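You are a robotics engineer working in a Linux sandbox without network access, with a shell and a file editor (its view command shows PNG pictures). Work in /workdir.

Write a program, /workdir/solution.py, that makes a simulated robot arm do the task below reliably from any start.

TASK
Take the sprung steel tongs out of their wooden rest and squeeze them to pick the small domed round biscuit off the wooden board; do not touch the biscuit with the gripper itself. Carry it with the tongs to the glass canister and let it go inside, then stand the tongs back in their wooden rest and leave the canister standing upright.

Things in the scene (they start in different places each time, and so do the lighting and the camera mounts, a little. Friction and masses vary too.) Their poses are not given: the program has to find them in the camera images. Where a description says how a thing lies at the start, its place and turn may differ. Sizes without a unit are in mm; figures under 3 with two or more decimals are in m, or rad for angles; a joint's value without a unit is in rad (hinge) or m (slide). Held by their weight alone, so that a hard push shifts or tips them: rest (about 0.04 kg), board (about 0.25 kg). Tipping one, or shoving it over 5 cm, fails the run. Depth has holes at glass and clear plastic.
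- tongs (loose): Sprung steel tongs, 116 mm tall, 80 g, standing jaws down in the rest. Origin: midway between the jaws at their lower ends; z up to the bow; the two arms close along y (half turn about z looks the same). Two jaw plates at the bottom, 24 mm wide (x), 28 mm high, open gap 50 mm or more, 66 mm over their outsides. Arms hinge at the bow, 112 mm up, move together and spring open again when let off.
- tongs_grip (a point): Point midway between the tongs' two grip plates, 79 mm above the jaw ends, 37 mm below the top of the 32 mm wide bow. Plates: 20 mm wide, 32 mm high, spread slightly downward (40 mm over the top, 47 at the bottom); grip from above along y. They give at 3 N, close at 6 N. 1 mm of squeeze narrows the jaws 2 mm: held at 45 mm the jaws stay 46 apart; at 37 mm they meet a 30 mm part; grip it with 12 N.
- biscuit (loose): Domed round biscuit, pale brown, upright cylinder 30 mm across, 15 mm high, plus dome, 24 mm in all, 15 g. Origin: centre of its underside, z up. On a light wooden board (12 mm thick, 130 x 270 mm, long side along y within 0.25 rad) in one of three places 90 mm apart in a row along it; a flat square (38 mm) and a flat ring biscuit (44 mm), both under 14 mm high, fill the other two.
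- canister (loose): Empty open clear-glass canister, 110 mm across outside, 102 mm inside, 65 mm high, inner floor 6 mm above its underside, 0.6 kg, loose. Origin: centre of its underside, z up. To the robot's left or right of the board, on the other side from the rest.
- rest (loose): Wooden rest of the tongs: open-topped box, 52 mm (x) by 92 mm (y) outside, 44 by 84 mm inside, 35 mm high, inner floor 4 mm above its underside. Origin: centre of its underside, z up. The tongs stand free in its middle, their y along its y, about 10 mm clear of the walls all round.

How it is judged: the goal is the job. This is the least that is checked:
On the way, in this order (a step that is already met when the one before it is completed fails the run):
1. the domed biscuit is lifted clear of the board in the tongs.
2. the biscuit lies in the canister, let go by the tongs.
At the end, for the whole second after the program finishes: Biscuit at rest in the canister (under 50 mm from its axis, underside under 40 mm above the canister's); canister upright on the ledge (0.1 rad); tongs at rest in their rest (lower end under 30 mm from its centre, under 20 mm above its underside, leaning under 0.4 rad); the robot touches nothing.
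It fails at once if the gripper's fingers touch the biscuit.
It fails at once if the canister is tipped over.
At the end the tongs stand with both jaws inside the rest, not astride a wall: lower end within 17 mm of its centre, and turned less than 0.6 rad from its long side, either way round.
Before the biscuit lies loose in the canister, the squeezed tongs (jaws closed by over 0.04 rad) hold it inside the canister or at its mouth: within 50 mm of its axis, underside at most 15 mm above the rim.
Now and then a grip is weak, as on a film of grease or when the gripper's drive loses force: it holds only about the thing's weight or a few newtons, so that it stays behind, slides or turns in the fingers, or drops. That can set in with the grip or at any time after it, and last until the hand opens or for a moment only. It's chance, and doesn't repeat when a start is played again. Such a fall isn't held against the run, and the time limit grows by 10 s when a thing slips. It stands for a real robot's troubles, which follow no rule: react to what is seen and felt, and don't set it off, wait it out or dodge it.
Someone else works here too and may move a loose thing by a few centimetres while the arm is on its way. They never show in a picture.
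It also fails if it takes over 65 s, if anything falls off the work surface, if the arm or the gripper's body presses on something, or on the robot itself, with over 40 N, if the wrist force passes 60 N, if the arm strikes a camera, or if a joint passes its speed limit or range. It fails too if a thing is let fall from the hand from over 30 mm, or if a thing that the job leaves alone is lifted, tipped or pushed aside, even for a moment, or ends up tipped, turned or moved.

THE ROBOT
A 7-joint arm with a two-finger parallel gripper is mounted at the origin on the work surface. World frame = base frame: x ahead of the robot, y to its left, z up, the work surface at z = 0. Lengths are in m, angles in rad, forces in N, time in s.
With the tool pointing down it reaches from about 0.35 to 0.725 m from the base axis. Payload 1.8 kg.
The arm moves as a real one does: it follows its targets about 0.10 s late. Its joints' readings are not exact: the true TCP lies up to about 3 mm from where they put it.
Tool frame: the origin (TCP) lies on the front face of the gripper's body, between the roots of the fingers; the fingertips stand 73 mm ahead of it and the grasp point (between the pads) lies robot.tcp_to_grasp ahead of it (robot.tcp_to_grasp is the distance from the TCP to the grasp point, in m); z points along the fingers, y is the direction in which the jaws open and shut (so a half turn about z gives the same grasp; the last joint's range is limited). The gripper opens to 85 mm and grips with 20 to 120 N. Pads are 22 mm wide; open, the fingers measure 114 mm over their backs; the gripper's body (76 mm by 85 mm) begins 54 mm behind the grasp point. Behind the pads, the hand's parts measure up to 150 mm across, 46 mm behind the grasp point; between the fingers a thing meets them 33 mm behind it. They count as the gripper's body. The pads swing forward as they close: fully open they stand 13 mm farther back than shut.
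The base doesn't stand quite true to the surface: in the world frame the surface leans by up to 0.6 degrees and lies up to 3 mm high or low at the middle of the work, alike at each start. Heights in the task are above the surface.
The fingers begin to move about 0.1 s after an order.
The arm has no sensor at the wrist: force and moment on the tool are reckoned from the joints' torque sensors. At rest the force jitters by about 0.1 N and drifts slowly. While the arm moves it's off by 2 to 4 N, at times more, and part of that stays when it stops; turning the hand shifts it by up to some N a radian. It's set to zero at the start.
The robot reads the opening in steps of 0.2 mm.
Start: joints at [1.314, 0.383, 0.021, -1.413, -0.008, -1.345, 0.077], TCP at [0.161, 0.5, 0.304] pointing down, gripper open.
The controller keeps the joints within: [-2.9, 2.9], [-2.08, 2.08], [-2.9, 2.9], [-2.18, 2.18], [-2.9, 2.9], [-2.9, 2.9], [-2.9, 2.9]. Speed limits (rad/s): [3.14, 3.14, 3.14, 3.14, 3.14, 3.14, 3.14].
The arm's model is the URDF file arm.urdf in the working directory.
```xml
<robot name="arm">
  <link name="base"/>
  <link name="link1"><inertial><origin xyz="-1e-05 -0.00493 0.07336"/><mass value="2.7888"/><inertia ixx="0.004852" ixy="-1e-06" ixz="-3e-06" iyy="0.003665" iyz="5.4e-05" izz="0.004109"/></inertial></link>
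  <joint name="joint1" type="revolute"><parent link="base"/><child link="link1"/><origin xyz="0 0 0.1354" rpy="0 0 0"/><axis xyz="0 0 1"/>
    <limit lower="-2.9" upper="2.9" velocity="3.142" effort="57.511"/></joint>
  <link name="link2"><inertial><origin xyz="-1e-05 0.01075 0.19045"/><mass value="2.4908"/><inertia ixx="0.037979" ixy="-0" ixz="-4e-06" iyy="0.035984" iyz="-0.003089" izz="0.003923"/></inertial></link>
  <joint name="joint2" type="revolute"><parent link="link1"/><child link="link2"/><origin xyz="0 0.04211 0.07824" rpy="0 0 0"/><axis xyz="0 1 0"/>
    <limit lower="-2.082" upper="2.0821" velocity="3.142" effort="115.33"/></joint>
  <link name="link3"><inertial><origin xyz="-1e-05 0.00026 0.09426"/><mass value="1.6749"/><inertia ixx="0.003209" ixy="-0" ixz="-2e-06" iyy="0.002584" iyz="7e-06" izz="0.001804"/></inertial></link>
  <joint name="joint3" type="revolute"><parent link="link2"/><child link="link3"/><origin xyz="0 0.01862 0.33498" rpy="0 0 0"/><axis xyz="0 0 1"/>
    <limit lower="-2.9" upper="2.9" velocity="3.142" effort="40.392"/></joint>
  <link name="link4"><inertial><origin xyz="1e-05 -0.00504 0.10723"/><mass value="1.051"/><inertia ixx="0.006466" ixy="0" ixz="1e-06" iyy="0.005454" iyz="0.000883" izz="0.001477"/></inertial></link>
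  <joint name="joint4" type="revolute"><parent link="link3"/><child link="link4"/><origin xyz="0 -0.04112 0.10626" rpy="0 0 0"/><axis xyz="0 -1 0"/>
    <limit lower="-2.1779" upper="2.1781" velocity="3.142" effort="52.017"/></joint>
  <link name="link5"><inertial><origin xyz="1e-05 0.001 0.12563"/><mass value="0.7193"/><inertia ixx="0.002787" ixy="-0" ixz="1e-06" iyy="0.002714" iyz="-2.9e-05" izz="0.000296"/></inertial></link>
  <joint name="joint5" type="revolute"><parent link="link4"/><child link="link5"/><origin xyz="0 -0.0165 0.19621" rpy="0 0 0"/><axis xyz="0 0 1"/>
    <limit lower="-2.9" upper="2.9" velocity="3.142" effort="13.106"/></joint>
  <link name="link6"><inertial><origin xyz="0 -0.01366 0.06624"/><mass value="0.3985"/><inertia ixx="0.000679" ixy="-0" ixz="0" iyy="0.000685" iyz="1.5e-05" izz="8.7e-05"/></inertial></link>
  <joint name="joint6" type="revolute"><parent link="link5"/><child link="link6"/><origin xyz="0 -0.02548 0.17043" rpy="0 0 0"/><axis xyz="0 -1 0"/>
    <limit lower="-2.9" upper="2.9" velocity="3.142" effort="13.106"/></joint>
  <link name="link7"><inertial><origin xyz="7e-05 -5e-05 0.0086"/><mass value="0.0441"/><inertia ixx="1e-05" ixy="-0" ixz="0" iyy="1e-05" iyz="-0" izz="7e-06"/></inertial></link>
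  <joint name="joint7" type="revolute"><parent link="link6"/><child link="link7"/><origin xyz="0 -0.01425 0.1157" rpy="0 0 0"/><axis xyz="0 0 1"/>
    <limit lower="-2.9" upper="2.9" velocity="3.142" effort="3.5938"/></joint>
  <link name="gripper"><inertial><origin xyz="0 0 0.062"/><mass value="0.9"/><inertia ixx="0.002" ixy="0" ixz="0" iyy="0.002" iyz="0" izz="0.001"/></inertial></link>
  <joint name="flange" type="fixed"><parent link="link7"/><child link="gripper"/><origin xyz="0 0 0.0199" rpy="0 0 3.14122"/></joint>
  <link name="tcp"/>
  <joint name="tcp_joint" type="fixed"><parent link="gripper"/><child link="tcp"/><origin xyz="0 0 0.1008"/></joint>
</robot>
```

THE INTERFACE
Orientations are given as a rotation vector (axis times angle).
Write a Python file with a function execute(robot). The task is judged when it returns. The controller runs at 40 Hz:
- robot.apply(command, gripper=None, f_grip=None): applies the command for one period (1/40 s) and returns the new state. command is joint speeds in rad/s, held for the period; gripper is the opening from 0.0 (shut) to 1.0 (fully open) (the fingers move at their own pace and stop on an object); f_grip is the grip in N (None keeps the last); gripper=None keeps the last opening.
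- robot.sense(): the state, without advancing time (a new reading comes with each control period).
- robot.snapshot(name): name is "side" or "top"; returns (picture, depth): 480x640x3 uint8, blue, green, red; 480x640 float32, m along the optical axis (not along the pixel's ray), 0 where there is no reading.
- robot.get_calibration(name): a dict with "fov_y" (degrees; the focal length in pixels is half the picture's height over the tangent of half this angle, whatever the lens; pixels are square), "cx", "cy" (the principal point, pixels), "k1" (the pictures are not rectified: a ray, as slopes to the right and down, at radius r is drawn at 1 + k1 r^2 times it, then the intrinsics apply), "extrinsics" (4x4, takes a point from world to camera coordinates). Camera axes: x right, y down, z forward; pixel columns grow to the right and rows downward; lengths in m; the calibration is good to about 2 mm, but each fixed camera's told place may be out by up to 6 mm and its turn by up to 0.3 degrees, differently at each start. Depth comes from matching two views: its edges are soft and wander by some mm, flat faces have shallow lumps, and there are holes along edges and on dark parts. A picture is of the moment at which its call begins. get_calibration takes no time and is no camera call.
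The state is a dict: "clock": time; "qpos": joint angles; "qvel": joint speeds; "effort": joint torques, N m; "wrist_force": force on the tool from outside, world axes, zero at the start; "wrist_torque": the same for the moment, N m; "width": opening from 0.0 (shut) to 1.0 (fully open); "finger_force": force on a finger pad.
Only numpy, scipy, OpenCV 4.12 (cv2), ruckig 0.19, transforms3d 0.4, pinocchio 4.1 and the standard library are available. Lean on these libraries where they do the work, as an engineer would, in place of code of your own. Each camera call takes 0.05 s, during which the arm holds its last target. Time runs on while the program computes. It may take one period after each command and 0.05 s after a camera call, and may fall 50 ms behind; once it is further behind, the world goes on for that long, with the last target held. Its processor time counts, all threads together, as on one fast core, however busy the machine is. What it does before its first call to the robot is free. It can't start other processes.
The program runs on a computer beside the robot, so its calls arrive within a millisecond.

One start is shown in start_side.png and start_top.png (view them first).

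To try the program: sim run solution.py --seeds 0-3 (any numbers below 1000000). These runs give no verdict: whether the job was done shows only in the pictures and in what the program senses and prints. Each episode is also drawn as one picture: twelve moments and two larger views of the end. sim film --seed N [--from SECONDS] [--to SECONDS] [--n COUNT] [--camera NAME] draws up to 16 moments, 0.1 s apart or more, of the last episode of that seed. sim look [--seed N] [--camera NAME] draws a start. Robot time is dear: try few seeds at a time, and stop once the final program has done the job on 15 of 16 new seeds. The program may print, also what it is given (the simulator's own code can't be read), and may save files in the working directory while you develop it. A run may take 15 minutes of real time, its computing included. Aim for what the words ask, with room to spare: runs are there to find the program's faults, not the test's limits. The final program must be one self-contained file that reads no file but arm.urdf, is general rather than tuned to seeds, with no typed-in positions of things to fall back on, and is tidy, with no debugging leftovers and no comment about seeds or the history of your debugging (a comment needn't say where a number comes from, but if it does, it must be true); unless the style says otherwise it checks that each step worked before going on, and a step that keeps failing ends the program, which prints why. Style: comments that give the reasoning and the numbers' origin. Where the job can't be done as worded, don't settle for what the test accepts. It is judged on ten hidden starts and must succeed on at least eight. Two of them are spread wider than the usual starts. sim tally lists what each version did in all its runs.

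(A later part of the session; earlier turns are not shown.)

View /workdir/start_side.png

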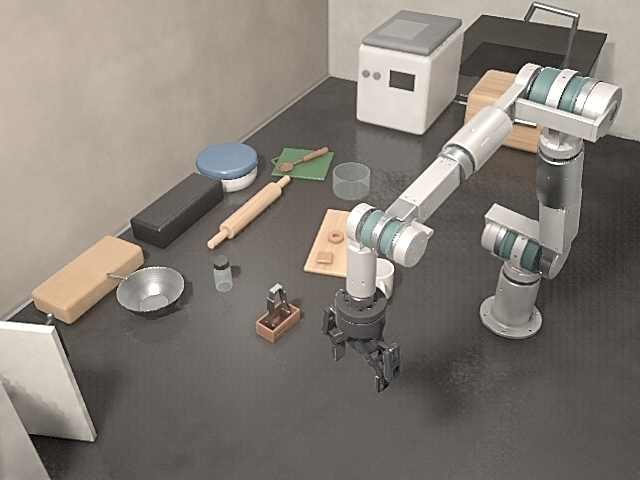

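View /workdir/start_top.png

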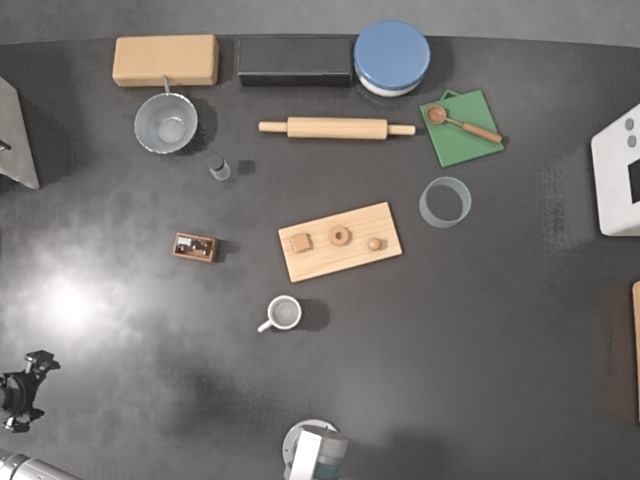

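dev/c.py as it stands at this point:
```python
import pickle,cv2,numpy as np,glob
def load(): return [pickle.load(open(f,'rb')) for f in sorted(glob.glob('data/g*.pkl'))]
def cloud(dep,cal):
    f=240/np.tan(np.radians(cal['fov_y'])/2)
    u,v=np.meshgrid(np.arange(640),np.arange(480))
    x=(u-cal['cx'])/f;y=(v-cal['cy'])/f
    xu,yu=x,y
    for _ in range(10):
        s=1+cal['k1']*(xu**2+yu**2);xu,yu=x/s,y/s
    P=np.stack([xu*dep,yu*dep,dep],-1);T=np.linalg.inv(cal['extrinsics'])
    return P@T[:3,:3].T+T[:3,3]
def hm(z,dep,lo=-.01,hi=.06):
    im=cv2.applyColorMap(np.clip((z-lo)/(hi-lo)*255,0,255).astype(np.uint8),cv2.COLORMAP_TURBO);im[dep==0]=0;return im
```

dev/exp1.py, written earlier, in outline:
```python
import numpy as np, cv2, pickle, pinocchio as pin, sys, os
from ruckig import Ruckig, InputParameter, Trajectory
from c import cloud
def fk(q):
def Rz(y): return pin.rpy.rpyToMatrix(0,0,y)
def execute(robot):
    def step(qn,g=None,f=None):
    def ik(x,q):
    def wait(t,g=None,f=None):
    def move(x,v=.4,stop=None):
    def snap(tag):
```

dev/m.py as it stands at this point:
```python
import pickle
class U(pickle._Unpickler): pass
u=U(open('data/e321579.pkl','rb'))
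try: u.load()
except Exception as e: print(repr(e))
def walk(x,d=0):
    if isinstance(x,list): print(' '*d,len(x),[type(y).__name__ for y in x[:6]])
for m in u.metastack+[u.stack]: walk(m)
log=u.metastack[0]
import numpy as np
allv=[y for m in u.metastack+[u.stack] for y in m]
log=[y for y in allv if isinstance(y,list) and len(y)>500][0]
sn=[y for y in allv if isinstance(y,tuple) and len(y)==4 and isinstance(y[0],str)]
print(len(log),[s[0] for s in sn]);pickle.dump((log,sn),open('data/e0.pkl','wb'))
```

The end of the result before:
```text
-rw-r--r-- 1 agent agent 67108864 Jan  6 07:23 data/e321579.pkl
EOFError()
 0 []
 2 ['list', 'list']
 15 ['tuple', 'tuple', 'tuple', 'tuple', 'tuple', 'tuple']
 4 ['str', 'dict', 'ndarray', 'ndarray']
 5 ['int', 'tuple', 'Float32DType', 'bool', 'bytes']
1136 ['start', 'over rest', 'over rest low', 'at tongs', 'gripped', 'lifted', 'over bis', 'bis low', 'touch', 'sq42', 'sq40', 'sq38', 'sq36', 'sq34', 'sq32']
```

```bash
cd /workdir; rm data/e321579.pkl; cat > dev/m.py <<'E'
from c import *
from exp1 import fk
np.set_printoptions(suppress=True,linewidth=200,precision=1)
log,sn=pickle.load(open('data/e0.pkl','rb'));d=load()[0]
for i in list(range(0,len(log),25)):
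    s,q,x=log[i];print(round(s['clock'],2),(s['qpos']-q)*1e3,q.round(2).tolist())
for s,q,x in log:
    if 11.2<s['clock']<13.8 or 5.6<s['clock']<6.8: print(round(s['clock'],2),round(x[2]*1e3,1),round(fk(s['qpos']).translation[2]*1e3,1),s['wrist_force'],round(s['width']*85,1),round(s['finger_force'],1))
def proj(p,cal):
    c=cal['extrinsics']@np.r_[p,1];xy=c[:2]/c[2];f=240/np.tan(np.radians(cal['fov_y'])/2);return xy*(1+cal['k1']*xy@xy)*f+[cal['cx'],cal['cy']]
rows=[]
for k,n in((3,'side'),(2,'top')):
  a=[];b=[]
  for i in (1,3,5,6,7,14):
    tag,s=sn[i][:2];im,dep=sn[i][k];cal=d[n+'_cal'];p=fk(s['qpos']).translation
    u,v=proj(p-[0,0,.04],cal).astype(int);sl=np.s_[v-75:v+75,u-45:u+45]
    a.append(cv2.resize(im[sl],None,fx=3.6,fy=3.6,interpolation=cv2.INTER_CUBIC));b.append(cv2.resize(hm(cloud(dep,cal)[...,2],dep,0,.3)[sl],None,fx=3.6,fy=3.6,interpolation=cv2.INTER_NEAREST))
  rows+=[np.hstack(a),np.hstack(b)]
cv2.imwrite('pics/a.png',np.vstack(rows))
E
python dev/m.py
```

View /workdir/pics/a.png

```text
0.03 [ 0.4  0.2  0.  -0.1  0.5  0.  -0. ] [1.32, 0.39, 0.03, -1.42, 0.0, -1.34, 0.07]
0.83 [ 27.7   0.9  20.7  14.6 -16.3  -8.8 -30.5] [1.27, 0.37, -0.04, -1.47, 0.01, -1.31, 0.14]
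1.46 [ 42.7 -26.7   6.2 -23.2 -18.   -0.5 -68.4] [1.0, 0.43, -0.17, -1.41, 0.07, -1.31, 0.66]
2.08 [  6.3  -7.7 -26.3  -0.6  -3.6  -2.8   1. ] [0.75, 0.52, -0.14, -1.29, 0.07, -1.34, 0.99]
2.81 [  5.  -13.9 -14.8  35.4  -7.5 -37.1   1.2] [0.72, 0.53, -0.09, -1.35, 0.05, -1.27, 1.0]
3.43 [ -1.2  -5.9  -5.    4.8 -10.5  -3.2   3.7] [0.7, 0.56, -0.06, -1.42, 0.03, -1.17, 1.02]
4.16 [  0.7  -8.4  -8.2   9.   -8.7 -10.8   2.4] [0.68, 0.57, -0.03, -1.45, 0.02, -1.12, 1.03]
4.78 [ -0.3  -9.1  -6.4   8.2  -9.6 -10.5   3. ] [0.67, 0.59, -0.02, -1.49, 0.01, -1.06, 1.03]
5.41 [-0.8 -5.7 -5.5  4.2 -9.8 -3.9  3.4] [0.67, 0.61, -0.01, -1.51, 0.01, -1.02, 1.04]
6.13 [ -1.2  -5.5  -4.9   3.8 -10.5  -2.6   3.7] [0.67, 0.61, -0.01, -1.51, 0.01, -1.02, 1.04]
6.76 [ -1.2  -5.9  -5.1   4.1 -12.4  -3.3   3.7] [0.67, 0.61, -0.01, -1.51, 0.01, -1.02, 1.04]
7.48 [ -0.2  10.8  -6.1 -18.5  -6.2  32.3   2.6] [0.66, 0.55, -0.0, -1.44, 0.0, -1.15, 1.04]
8.11 [-1.3 -4.2 -4.6  1.3 -8.6 -0.4  3.6] [0.66, 0.5, 0.0, -1.35, -0.0, -1.29, 1.04]
8.83 [ 34.2  -4.2  15.   15.  -19.7  -7.4 -10.9] [0.57, 0.51, -0.05, -1.35, 0.02, -1.28, 1.1]
9.46 [ 13.8 -20.5 -14.6 -16.4 -11.3   0.3 -15.2] [0.26, 0.54, -0.1, -1.31, 0.05, -1.3, 1.18]
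10.18 [  4.2  -7.7 -12.4  20.4  -6.3 -22.3   1.3] [0.23, 0.54, -0.07, -1.32, 0.04, -1.28, 1.2]
10.81 [  0.1  -5.4  -6.2   6.3 -10.2  -4.8   3.2] [0.22, 0.59, -0.04, -1.43, 0.02, -1.12, 1.21]
11.53 [ 0.2 -7.3 -7.3  6.5 -8.9 -6.8  2.6] [0.21, 0.6, -0.02, -1.44, 0.01, -1.11, 1.21]
12.16 [-0.4 -7.2 -6.1  6.  -9.7 -6.6  3.1] [0.2, 0.61, -0.01, -1.46, 0.01, -1.08, 1.22]
12.78 [ -0.9  -7.4  -5.5   5.8 -10.1  -6.5   3.4] [0.2, 0.62, -0.01, -1.47, 0.0, -1.05, 1.22]
13.51 [ -1.1  -7.7  -6.3   6.1 -15.3  -3.1   3.2] [0.2, 0.62, -0.0, -1.48, 0.0, -1.04, 1.22]
14.13 [ -1.1  -4.7  -5.8   3.8 -15.3  -0.5   3.5] [0.2, 0.62, -0.0, -1.48, 0.0, -1.04, 1.22]
14.96 [ -1.   -5.   -5.8   4.  -16.3  -0.6   3.5] [0.2, 0.62, -0.0, -1.48, 0.0, -1.04, 1.22]
15.68 [ -1.   -5.8  -5.9   4.2 -17.6  -1.7   3.4] [0.2, 0.62, -0.0, -1.48, 0.0, -1.04, 1.22]
16.41 [ -1.   -5.9  -5.9   4.3 -17.7  -1.7   2.9] [0.2, 0.62, -0.0, -1.48, 0.0, -1.04, 1.22]
17.23 [ -0.9  -5.4  -6.2   3.9 -17.5  -0.7   2.8] [0.2, 0.62, -0.0, -1.48, 0.0, -1.04, 1.22]
17.86 [  0.2   9.4  -6.1 -21.3  -8.6  33.8   0.3] [0.19, 0.54, 0.0, -1.37, -0.0, -1.23, 1.23]
18.48 [ -1.   -4.7  -4.4   2.8 -10.   -1.9   3.2] [0.19, 0.52, 0.01, -1.32, -0.0, -1.3, 1.23]
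19.21 [ 58.1  16.9  11.4  45.2 -16.1 -16.   75.2] [-0.0, 0.36, -0.06, -1.57, 0.02, -1.21, 0.96]
19.83 [ -1.6  -5.8 -13.6   7.8  -9.8  -6.3   0.1] [-0.24, 0.29, -0.08, -1.68, 0.02, -1.17, 0.71]
20.56 [  4.  -16.6 -10.7  18.6  -8.6 -26.5   2.8] [-0.26, 0.31, -0.05, -1.73, 0.02, -1.1, 0.71]
21.18 [  0.6 -16.8  -7.4  15.1 -10.1 -25.4   3.1] [-0.28, 0.38, -0.02, -1.82, 0.01, -0.94, 0.72]
21.81 [ -1.2  -5.6  -4.9   3.9 -10.7  -2.5   3.7] [-0.29, 0.41, -0.02, -1.85, 0.01, -0.88, 0.72]
22.53 [ -1.2  -5.6  -5.    3.8 -10.7  -2.5   3.7] [-0.29, 0.41, -0.02, -1.85, 0.01, -0.88, 0.72]
23.26 [ -0.2  14.6  -6.4 -18.2  -8.7  33.8   2.9] [-0.3, 0.34, -0.01, -1.79, 0.0, -1.01, 0.73]
23.88 [-1.1 -4.  -5.2  0.2 -9.4  0.   3.6] [-0.3, 0.27, -0.0, -1.69, 0.0, -1.17, 0.73]
24.61 [-45.9   6.3 -28.5  24.5 -16.6  -5.  -13.8] [-0.22, 0.25, 0.04, -1.72, -0.01, -1.17, 0.74]
25.23 [-62.5 -30.6 -14.9 -24.   -1.4   3.1 -32.2] [0.22, 0.27, 0.16, -1.7, -0.05, -1.18, 1.05]
25.86 [-18.4 -28.   12.5 -26.1  -4.7  11.4  31.2] [0.55, 0.47, 0.17, -1.4, -0.08, -1.28, 1.12]
26.58 [-11.  -11.    9.5  10.4 -17.  -17.8   9. ] [0.59, 0.49, 0.11, -1.38, -0.06, -1.27, 1.08]
27.21 [ -5.1 -12.7   1.3  13.  -13.4 -19.7   5.9] [0.63, 0.54, 0.05, -1.45, -0.03, -1.15, 1.06]
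27.83 [ -2.8 -13.8  -2.4  11.  -11.9 -18.2   4.7] [0.65, 0.6, 0.02, -1.51, -0.01, -1.03, 1.05]
28.56 [ -1.2  -5.6  -5.    3.8 -10.4  -2.6   3.7] [0.65, 0.61, 0.01, -1.51, -0.01, -1.02, 1.05]
29.18 [ -1.2  -5.7  -5.    3.9 -10.6  -3.1   3.7] [0.65, 0.61, 0.01, -1.51, -0.01, -1.02, 1.05]
29.81 [ -1.2   9.1  -5.4 -18.2 -10.8  31.4   3.8] [0.65, 0.54, 0.01, -1.43, -0.01, -1.18, 1.05]
30.43 [ -1.5  -4.4  -5.1   0.8 -10.7   0.8   4. ] [0.65, 0.49, 0.01, -1.32, -0.01, -1.33, 1.05]
5.61 145.0 150.0 [ 2.  -5.1  0.1] 85.1 0.0
5.63 145.0 150.0 [ 1.9 -5.2  0. ] 85.1 0.0
5.66 145.0 150.0 [ 2.1 -5.1 -0.1] 85.1 0.0
5.78 145.0 150.0 [ 2.  -5.2 -0.1] 85.1 0.0
5.81 145.0 150.0 [ 2.1 -4.9 -0.2] 85.1 0.0
5.83 145.0 150.0 [ 2.  -5.1 -0.2] 85.1 0.0
5.86 145.0 150.0 [ 2.1 -5.  -0.1] 85.1 0.0
5.88 145.0 150.0 [ 2.1 -5.2 -0.1] 85.1 0.0
5.91 145.0 150.0 [ 2.1 -5.  -0.2] 82.9 0.0
5.93 145.0 150.0 [ 2.2 -5.  -0.4] 80.1 0.0
5.96 145.0 150.0 [ 2.1 -5.1 -0.5] 77.2 0.0
5.98 145.0 150.0 [ 2.  -5.2 -0.3] 74.1 0.0
6.01 145.0 150.0 [ 2.1 -5.1 -0.3] 71.2 0.0
6.03 145.0 150.0 [ 2.2 -5.1 -0.3] 68.1 0.0
6.06 145.0 150.0 [ 2.1 -5.1 -0.3] 65.2 0.0
6.08 145.0 150.0 [ 2.2 -5.  -0.4] 62.1 0.0
6.11 145.0 150.1 [ 2.1 -5.2 -0.2] 59.2 0.0
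6.13 145.0 150.0 [ 2.1 -5.1 -0.4] 56.1 0.0
6.16 145.0 150.0 [ 2.2 -5.  -0.4] 53.2 0.0
6.18 145.0 150.0 [ 2.1 -5.1 -0.4] 52.3 0.0
6.21 145.0 150.0 [ 2.2 -5.1 -0.4] 51.7 0.0
6.23 145.0 150.0 [ 2.2 -5.2 -0.2] 51.2 0.0
6.26 145.0 150.0 [ 2.2 -5.1 -0.4] 50.6 0.0
6.28 145.0 150.0 [ 2.  -5.1 -0.6] 50.3 0.0
6.31 145.0 150.0 [ 2.1 -5.1 -0.5] 49.7 0.0
6.33 145.0 150.0 [ 2.3 -5.1 -0.4] 49.2 0.0
6.36 145.0 150.0 [ 2.3 -5.1 -0.4] 48.8 0.0
6.38 145.0 150.0 [ 2.2 -5.  -0.5] 48.3 0.0
6.41 145.0 150.0 [ 2.3 -5.1 -0.4] 47.9 0.0
6.43 145.0 150.0 [ 2.2 -5.1 -0.3] 47.4 0.0
6.46 145.0 150.0 [ 2.2 -5.1 -0.4] 46.8 0.0
6.48 145.0 150.0 [ 2.2 -5.  -0.3] 46.4 0.0
6.51 145.0 150.0 [ 2.  -5.3 -0.2] 45.9 0.0
6.53 145.0 150.0 [ 2.  -5.4 -0.1] 45.5 0.5
6.56 145.0 150.1 [ 2.3 -5.1 -0. ] 45.0 3.0
6.58 145.0 150.2 [ 2.3 -5.   0.8] 44.6 4.1
6.61 145.0 150.2 [ 2.  -4.9  1.4] 44.1 4.6
6.63 145.0 150.3 [ 2.  -4.8  2.1] 43.7 4.8
6.66 145.0 150.4 [ 2.  -4.7  2.8] 43.2 5.1
6.68 145.0 150.4 [ 2.1 -4.8  2.8] 43.2 5.1
6.71 145.0 150.4 [ 1.8 -4.7  2.8] 43.2 5.1
6.73 145.0 150.4 [ 2.1 -4.8  2.9] 43.2 5.1
6.76 145.0 150.4 [ 1.7 -4.7  3.1] 43.2 5.1
6.78 145.0 150.4 [ 1.7 -4.6  2.9] 43.2 5.0
11.21 185.4 191.3 [ 0.9 -6.7 -0.2] 43.0 3.6
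11.23 184.9 191.1 [ 0.9 -6.7 -0.3] 43.0 3.6
11.26 184.4 190.8 [ 0.6 -7.1 -0.2] 43.0 3.6
11.28 183.9 190.6 [ 0.7 -7.  -0.5] 43.0 3.6
11.31 183.4 190.3 [ 0.5 -6.9 -0.5] 43.0 3.6
11.33 182.9 190.0 [ 0.4 -7.  -0.5] 43.0 3.6
11.36 182.4 189.6 [ 0.2 -6.8 -0.5] 43.0 3.6
11.38 181.9 189.2 [ 0.3 -6.8 -0.3] 43.0 3.6
11.41 181.4 188.6 [ 0.6 -7.  -0.6] 43.0 3.6
11.43 180.9 188.1 [ 0.6 -6.6 -0.7] 43.0 3.6
11.46 180.4 187.6 [ 0.9 -7.  -0.7] 43.0 3.6
11.48 179.9 187.0 [ 0.5 -6.9 -1. ] 43.0 3.6
11.51 179.4 186.5 [ 0.6 -6.8 -0.9] 43.0 3.6
11.53 178.9 186.0 [ 0.5 -6.8 -0.4] 43.0 3.6
11.56 178.4 185.4 [ 0.6 -6.7 -0.6] 43.0 3.6
11.58 177.9 184.9 [ 0.9 -6.7 -0.9] 43.0 3.6
11.61 177.4 184.4 [ 0.5 -6.7 -0.6] 43.0 3.6
11.63 176.9 183.8 [ 0.4 -6.8 -0.3] 43.0 3.6
11.66 176.4 183.3 [ 0.6 -6.7 -0.4] 43.0 3.6
11.68 175.9 182.8 [ 0.9 -6.7 -0.4] 43.0 3.6
11.71 175.4 182.3 [ 1.  -6.8 -0.5] 43.0 3.6
11.73 174.9 181.8 [ 1.2 -6.9 -0.6] 43.0 3.6
11.76 174.4 181.3 [ 0.8 -7.  -0.4] 43.0 3.6
11.78 173.9 180.7 [ 1.4 -6.9 -0.7] 43.0 3.6
11.81 173.4 180.2 [ 1.2 -6.9 -0.8] 43.0 3.6
11.83 172.9 179.7 [ 1.2 -6.9 -1. ] 43.0 3.6
11.86 172.4 179.2 [ 1.3 -6.8 -0.8] 43.0 3.6
11.88 171.9 178.7 [ 1.4 -7.  -0.9] 43.0 3.6
11.91 171.4 178.2 [ 1.6 -7.  -0.8] 43.0 3.6
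11.93 170.9 177.7 [ 1.9 -6.8 -0.9] 43.0 3.6
11.96 170.4 177.2 [ 2.  -6.8 -1.1] 43.0 3.6
11.98 169.9 176.7 [ 1.8 -7.  -1. ] 43.0 3.6
12.01 169.4 176.2 [ 1.7 -7.3 -1.3] 43.0 3.6
12.03 168.9 175.7 [ 1.7 -7.3 -1.3] 43.0 3.6
12.06 168.4 175.2 [ 1.7 -7.  -1.3] 43.0 3.6
12.08 167.9 174.7 [ 1.5 -7.1 -1. ] 43.0 3.6
12.11 167.4 174.2 [ 1.7 -7.  -0.8] 43.0 3.6
12.13 166.9 173.7 [ 1.5 -7.1 -1.1] 43.0 3.6
12.16 166.4 173.2 [ 1.6 -6.9 -1.1] 43.0 3.6
12.18 165.9 172.7 [ 1.5 -6.9 -1.4] 43.0 3.6
12.21 165.4 172.2 [ 1.4 -7.  -1.2] 43.0 3.6
12.23 164.9 171.7 [ 1.5 -6.8 -1.1] 43.0 3.6
12.26 164.4 171.2 [ 1.2 -6.7 -1.1] 43.0 3.6
12.28 163.9 170.7 [ 1.  -6.8 -1.1] 43.0 3.6
12.31 163.4 170.2 [ 1.  -6.5 -1. ] 43.0 3.6
12.33 162.9 169.7 [ 1.1 -6.3 -0.7] 43.0 3.6
12.36 162.4 169.2 [ 1.  -6.5 -0.8] 43.0 3.6
12.38 161.9 168.7 [ 0.7 -6.5 -0.5] 43.0 3.6
12.41 161.4 168.2 [ 0.5 -6.6 -1. ] 43.0 3.6
12.43 160.9 167.6 [ 0.8 -6.5 -0.9] 43.0 3.6
12.46 160.4 167.2 [ 0.7 -6.5 -1. ] 43.0 3.6
12.48 159.9 166.7 [ 1.4 -6.6 -0.6] 43.0 3.6
12.51 159.4 166.2 [ 1.5 -6.4 -0.8] 43.0 3.6
12.53 158.9 165.7 [ 1.4 -6.4 -0.8] 43.0 3.6
12.56 158.4 165.2 [ 1.2 -6.5 -0.9] 43.0 3.6
12.58 157.9 164.6 [ 1.6 -6.4 -0.8] 43.0 3.6
12.61 157.4 164.2 [ 1.5 -6.5 -0.7] 43.0 3.6
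12.63 156.9 163.7 [ 1.2 -6.4 -0.6] 43.0 3.6
12.66 156.4 163.2 [ 1.7 -6.4 -0.6] 43.0 3.6
12.68 155.9 162.6 [ 1.3 -6.6 -1. ] 43.0 3.6
12.71 155.4 162.1 [ 1.5 -6.4 -0.8] 43.0 3.6
12.73 154.9 161.6 [ 1.2 -6.4 -0.8] 43.0 3.6
12.76 154.4 161.1 [ 1.5 -6.2 -0.6] 43.0 3.6
12.78 153.9 160.6 [ 1.7 -6.1 -0.7] 43.0 3.6
12.81 153.4 160.2 [ 2.  -5.8 -0.8] 43.0 3.6
12.83 152.9 159.6 [ 1.9 -6.4 -0.6] 43.0 3.6
12.86 152.4 159.1 [ 1.7 -6.5 -0.7] 43.0 3.6
12.88 151.9 158.6 [ 1.7 -6.4 -0.5] 43.0 3.6
12.91 151.4 158.2 [ 1.6 -6.7 -0.6] 43.0 3.6
12.93 150.9 157.7 [ 1.5 -6.7 -0.6] 43.0 3.6
12.96 150.4 157.2 [ 1.8 -7.  -0.5] 43.0 3.6
12.98 149.9 156.7 [ 1.5 -6.7  1. ] 43.0 3.3
13.01 149.4 156.5 [ 2.4 -6.7  1.9] 43.0 3.8
13.03 148.9 156.5 [ 1.8 -7.1  2.7] 43.0 3.7
13.06 148.4 156.3 [ 2.  -6.8  4. ] 43.0 3.7
13.08 148.4 156.2 [ 1.5 -6.5  6.3] 43.0 4.0
13.11 148.4 156.1 [ 1.1 -6.6  6.9] 43.0 4.1
13.13 148.4 156.1 [ 0.7 -6.7  8. ] 43.0 4.2
13.16 148.4 156.1 [ 0.6 -6.8  8.1] 43.0 4.3
13.18 148.4 156.1 [ 0.6 -6.7  8. ] 43.0 4.2
13.21 148.4 156.0 [ 0.7 -6.9  8.2] 43.0 4.3
13.23 148.4 156.0 [ 0.6 -6.8  8.1] 43.0 4.3
13.26 148.4 156.0 [ 0.6 -7.   8.2] 43.0 4.3
13.28 148.4 156.0 [ 0.4 -7.1  8.3] 43.0 4.3
13.31 148.4 156.1 [ 0.5 -7.   8.2] 43.0 4.3
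13.33 148.4 156.0 [ 0.3 -6.9  8.2] 43.0 4.3
13.46 148.4 156.0 [ 0.3 -6.9  8.2] 43.0 4.3
13.48 148.5 156.0 [ 0.3 -6.8  8.3] 43.0 4.3
13.51 148.8 156.1 [ 0.3 -6.9  8.3] 43.0 4.3
13.53 149.3 156.0 [ 0.4 -6.9  8.2] 43.0 4.3
13.56 149.9 156.1 [ 0.2 -7.1  8.4] 43.0 4.3
13.58 150.4 156.0 [ 0.3 -6.9  8.4] 43.0 4.3
13.61 150.9 156.0 [ 0.5 -6.9  8.5] 43.0 4.3
13.63 151.2 156.0 [ 0.9 -7.1  8.2] 43.0 4.3
13.66 151.4 156.0 [ 1.3 -7.   8.1] 43.0 4.3
13.68 151.4 156.0 [ 1.4 -6.7  8.3] 43.0 4.3
13.71 151.4 156.0 [ 1.7 -6.9  8.4] 43.0 4.3
13.73 151.4 156.0 [ 1.9 -6.8  8.4] 43.0 4.3
13.76 151.4 156.0 [ 1.8 -6.8  8.2] 43.0 4.3
13.78 151.4 156.0 [ 1.8 -6.7  8.3] 43.0 4.3
```

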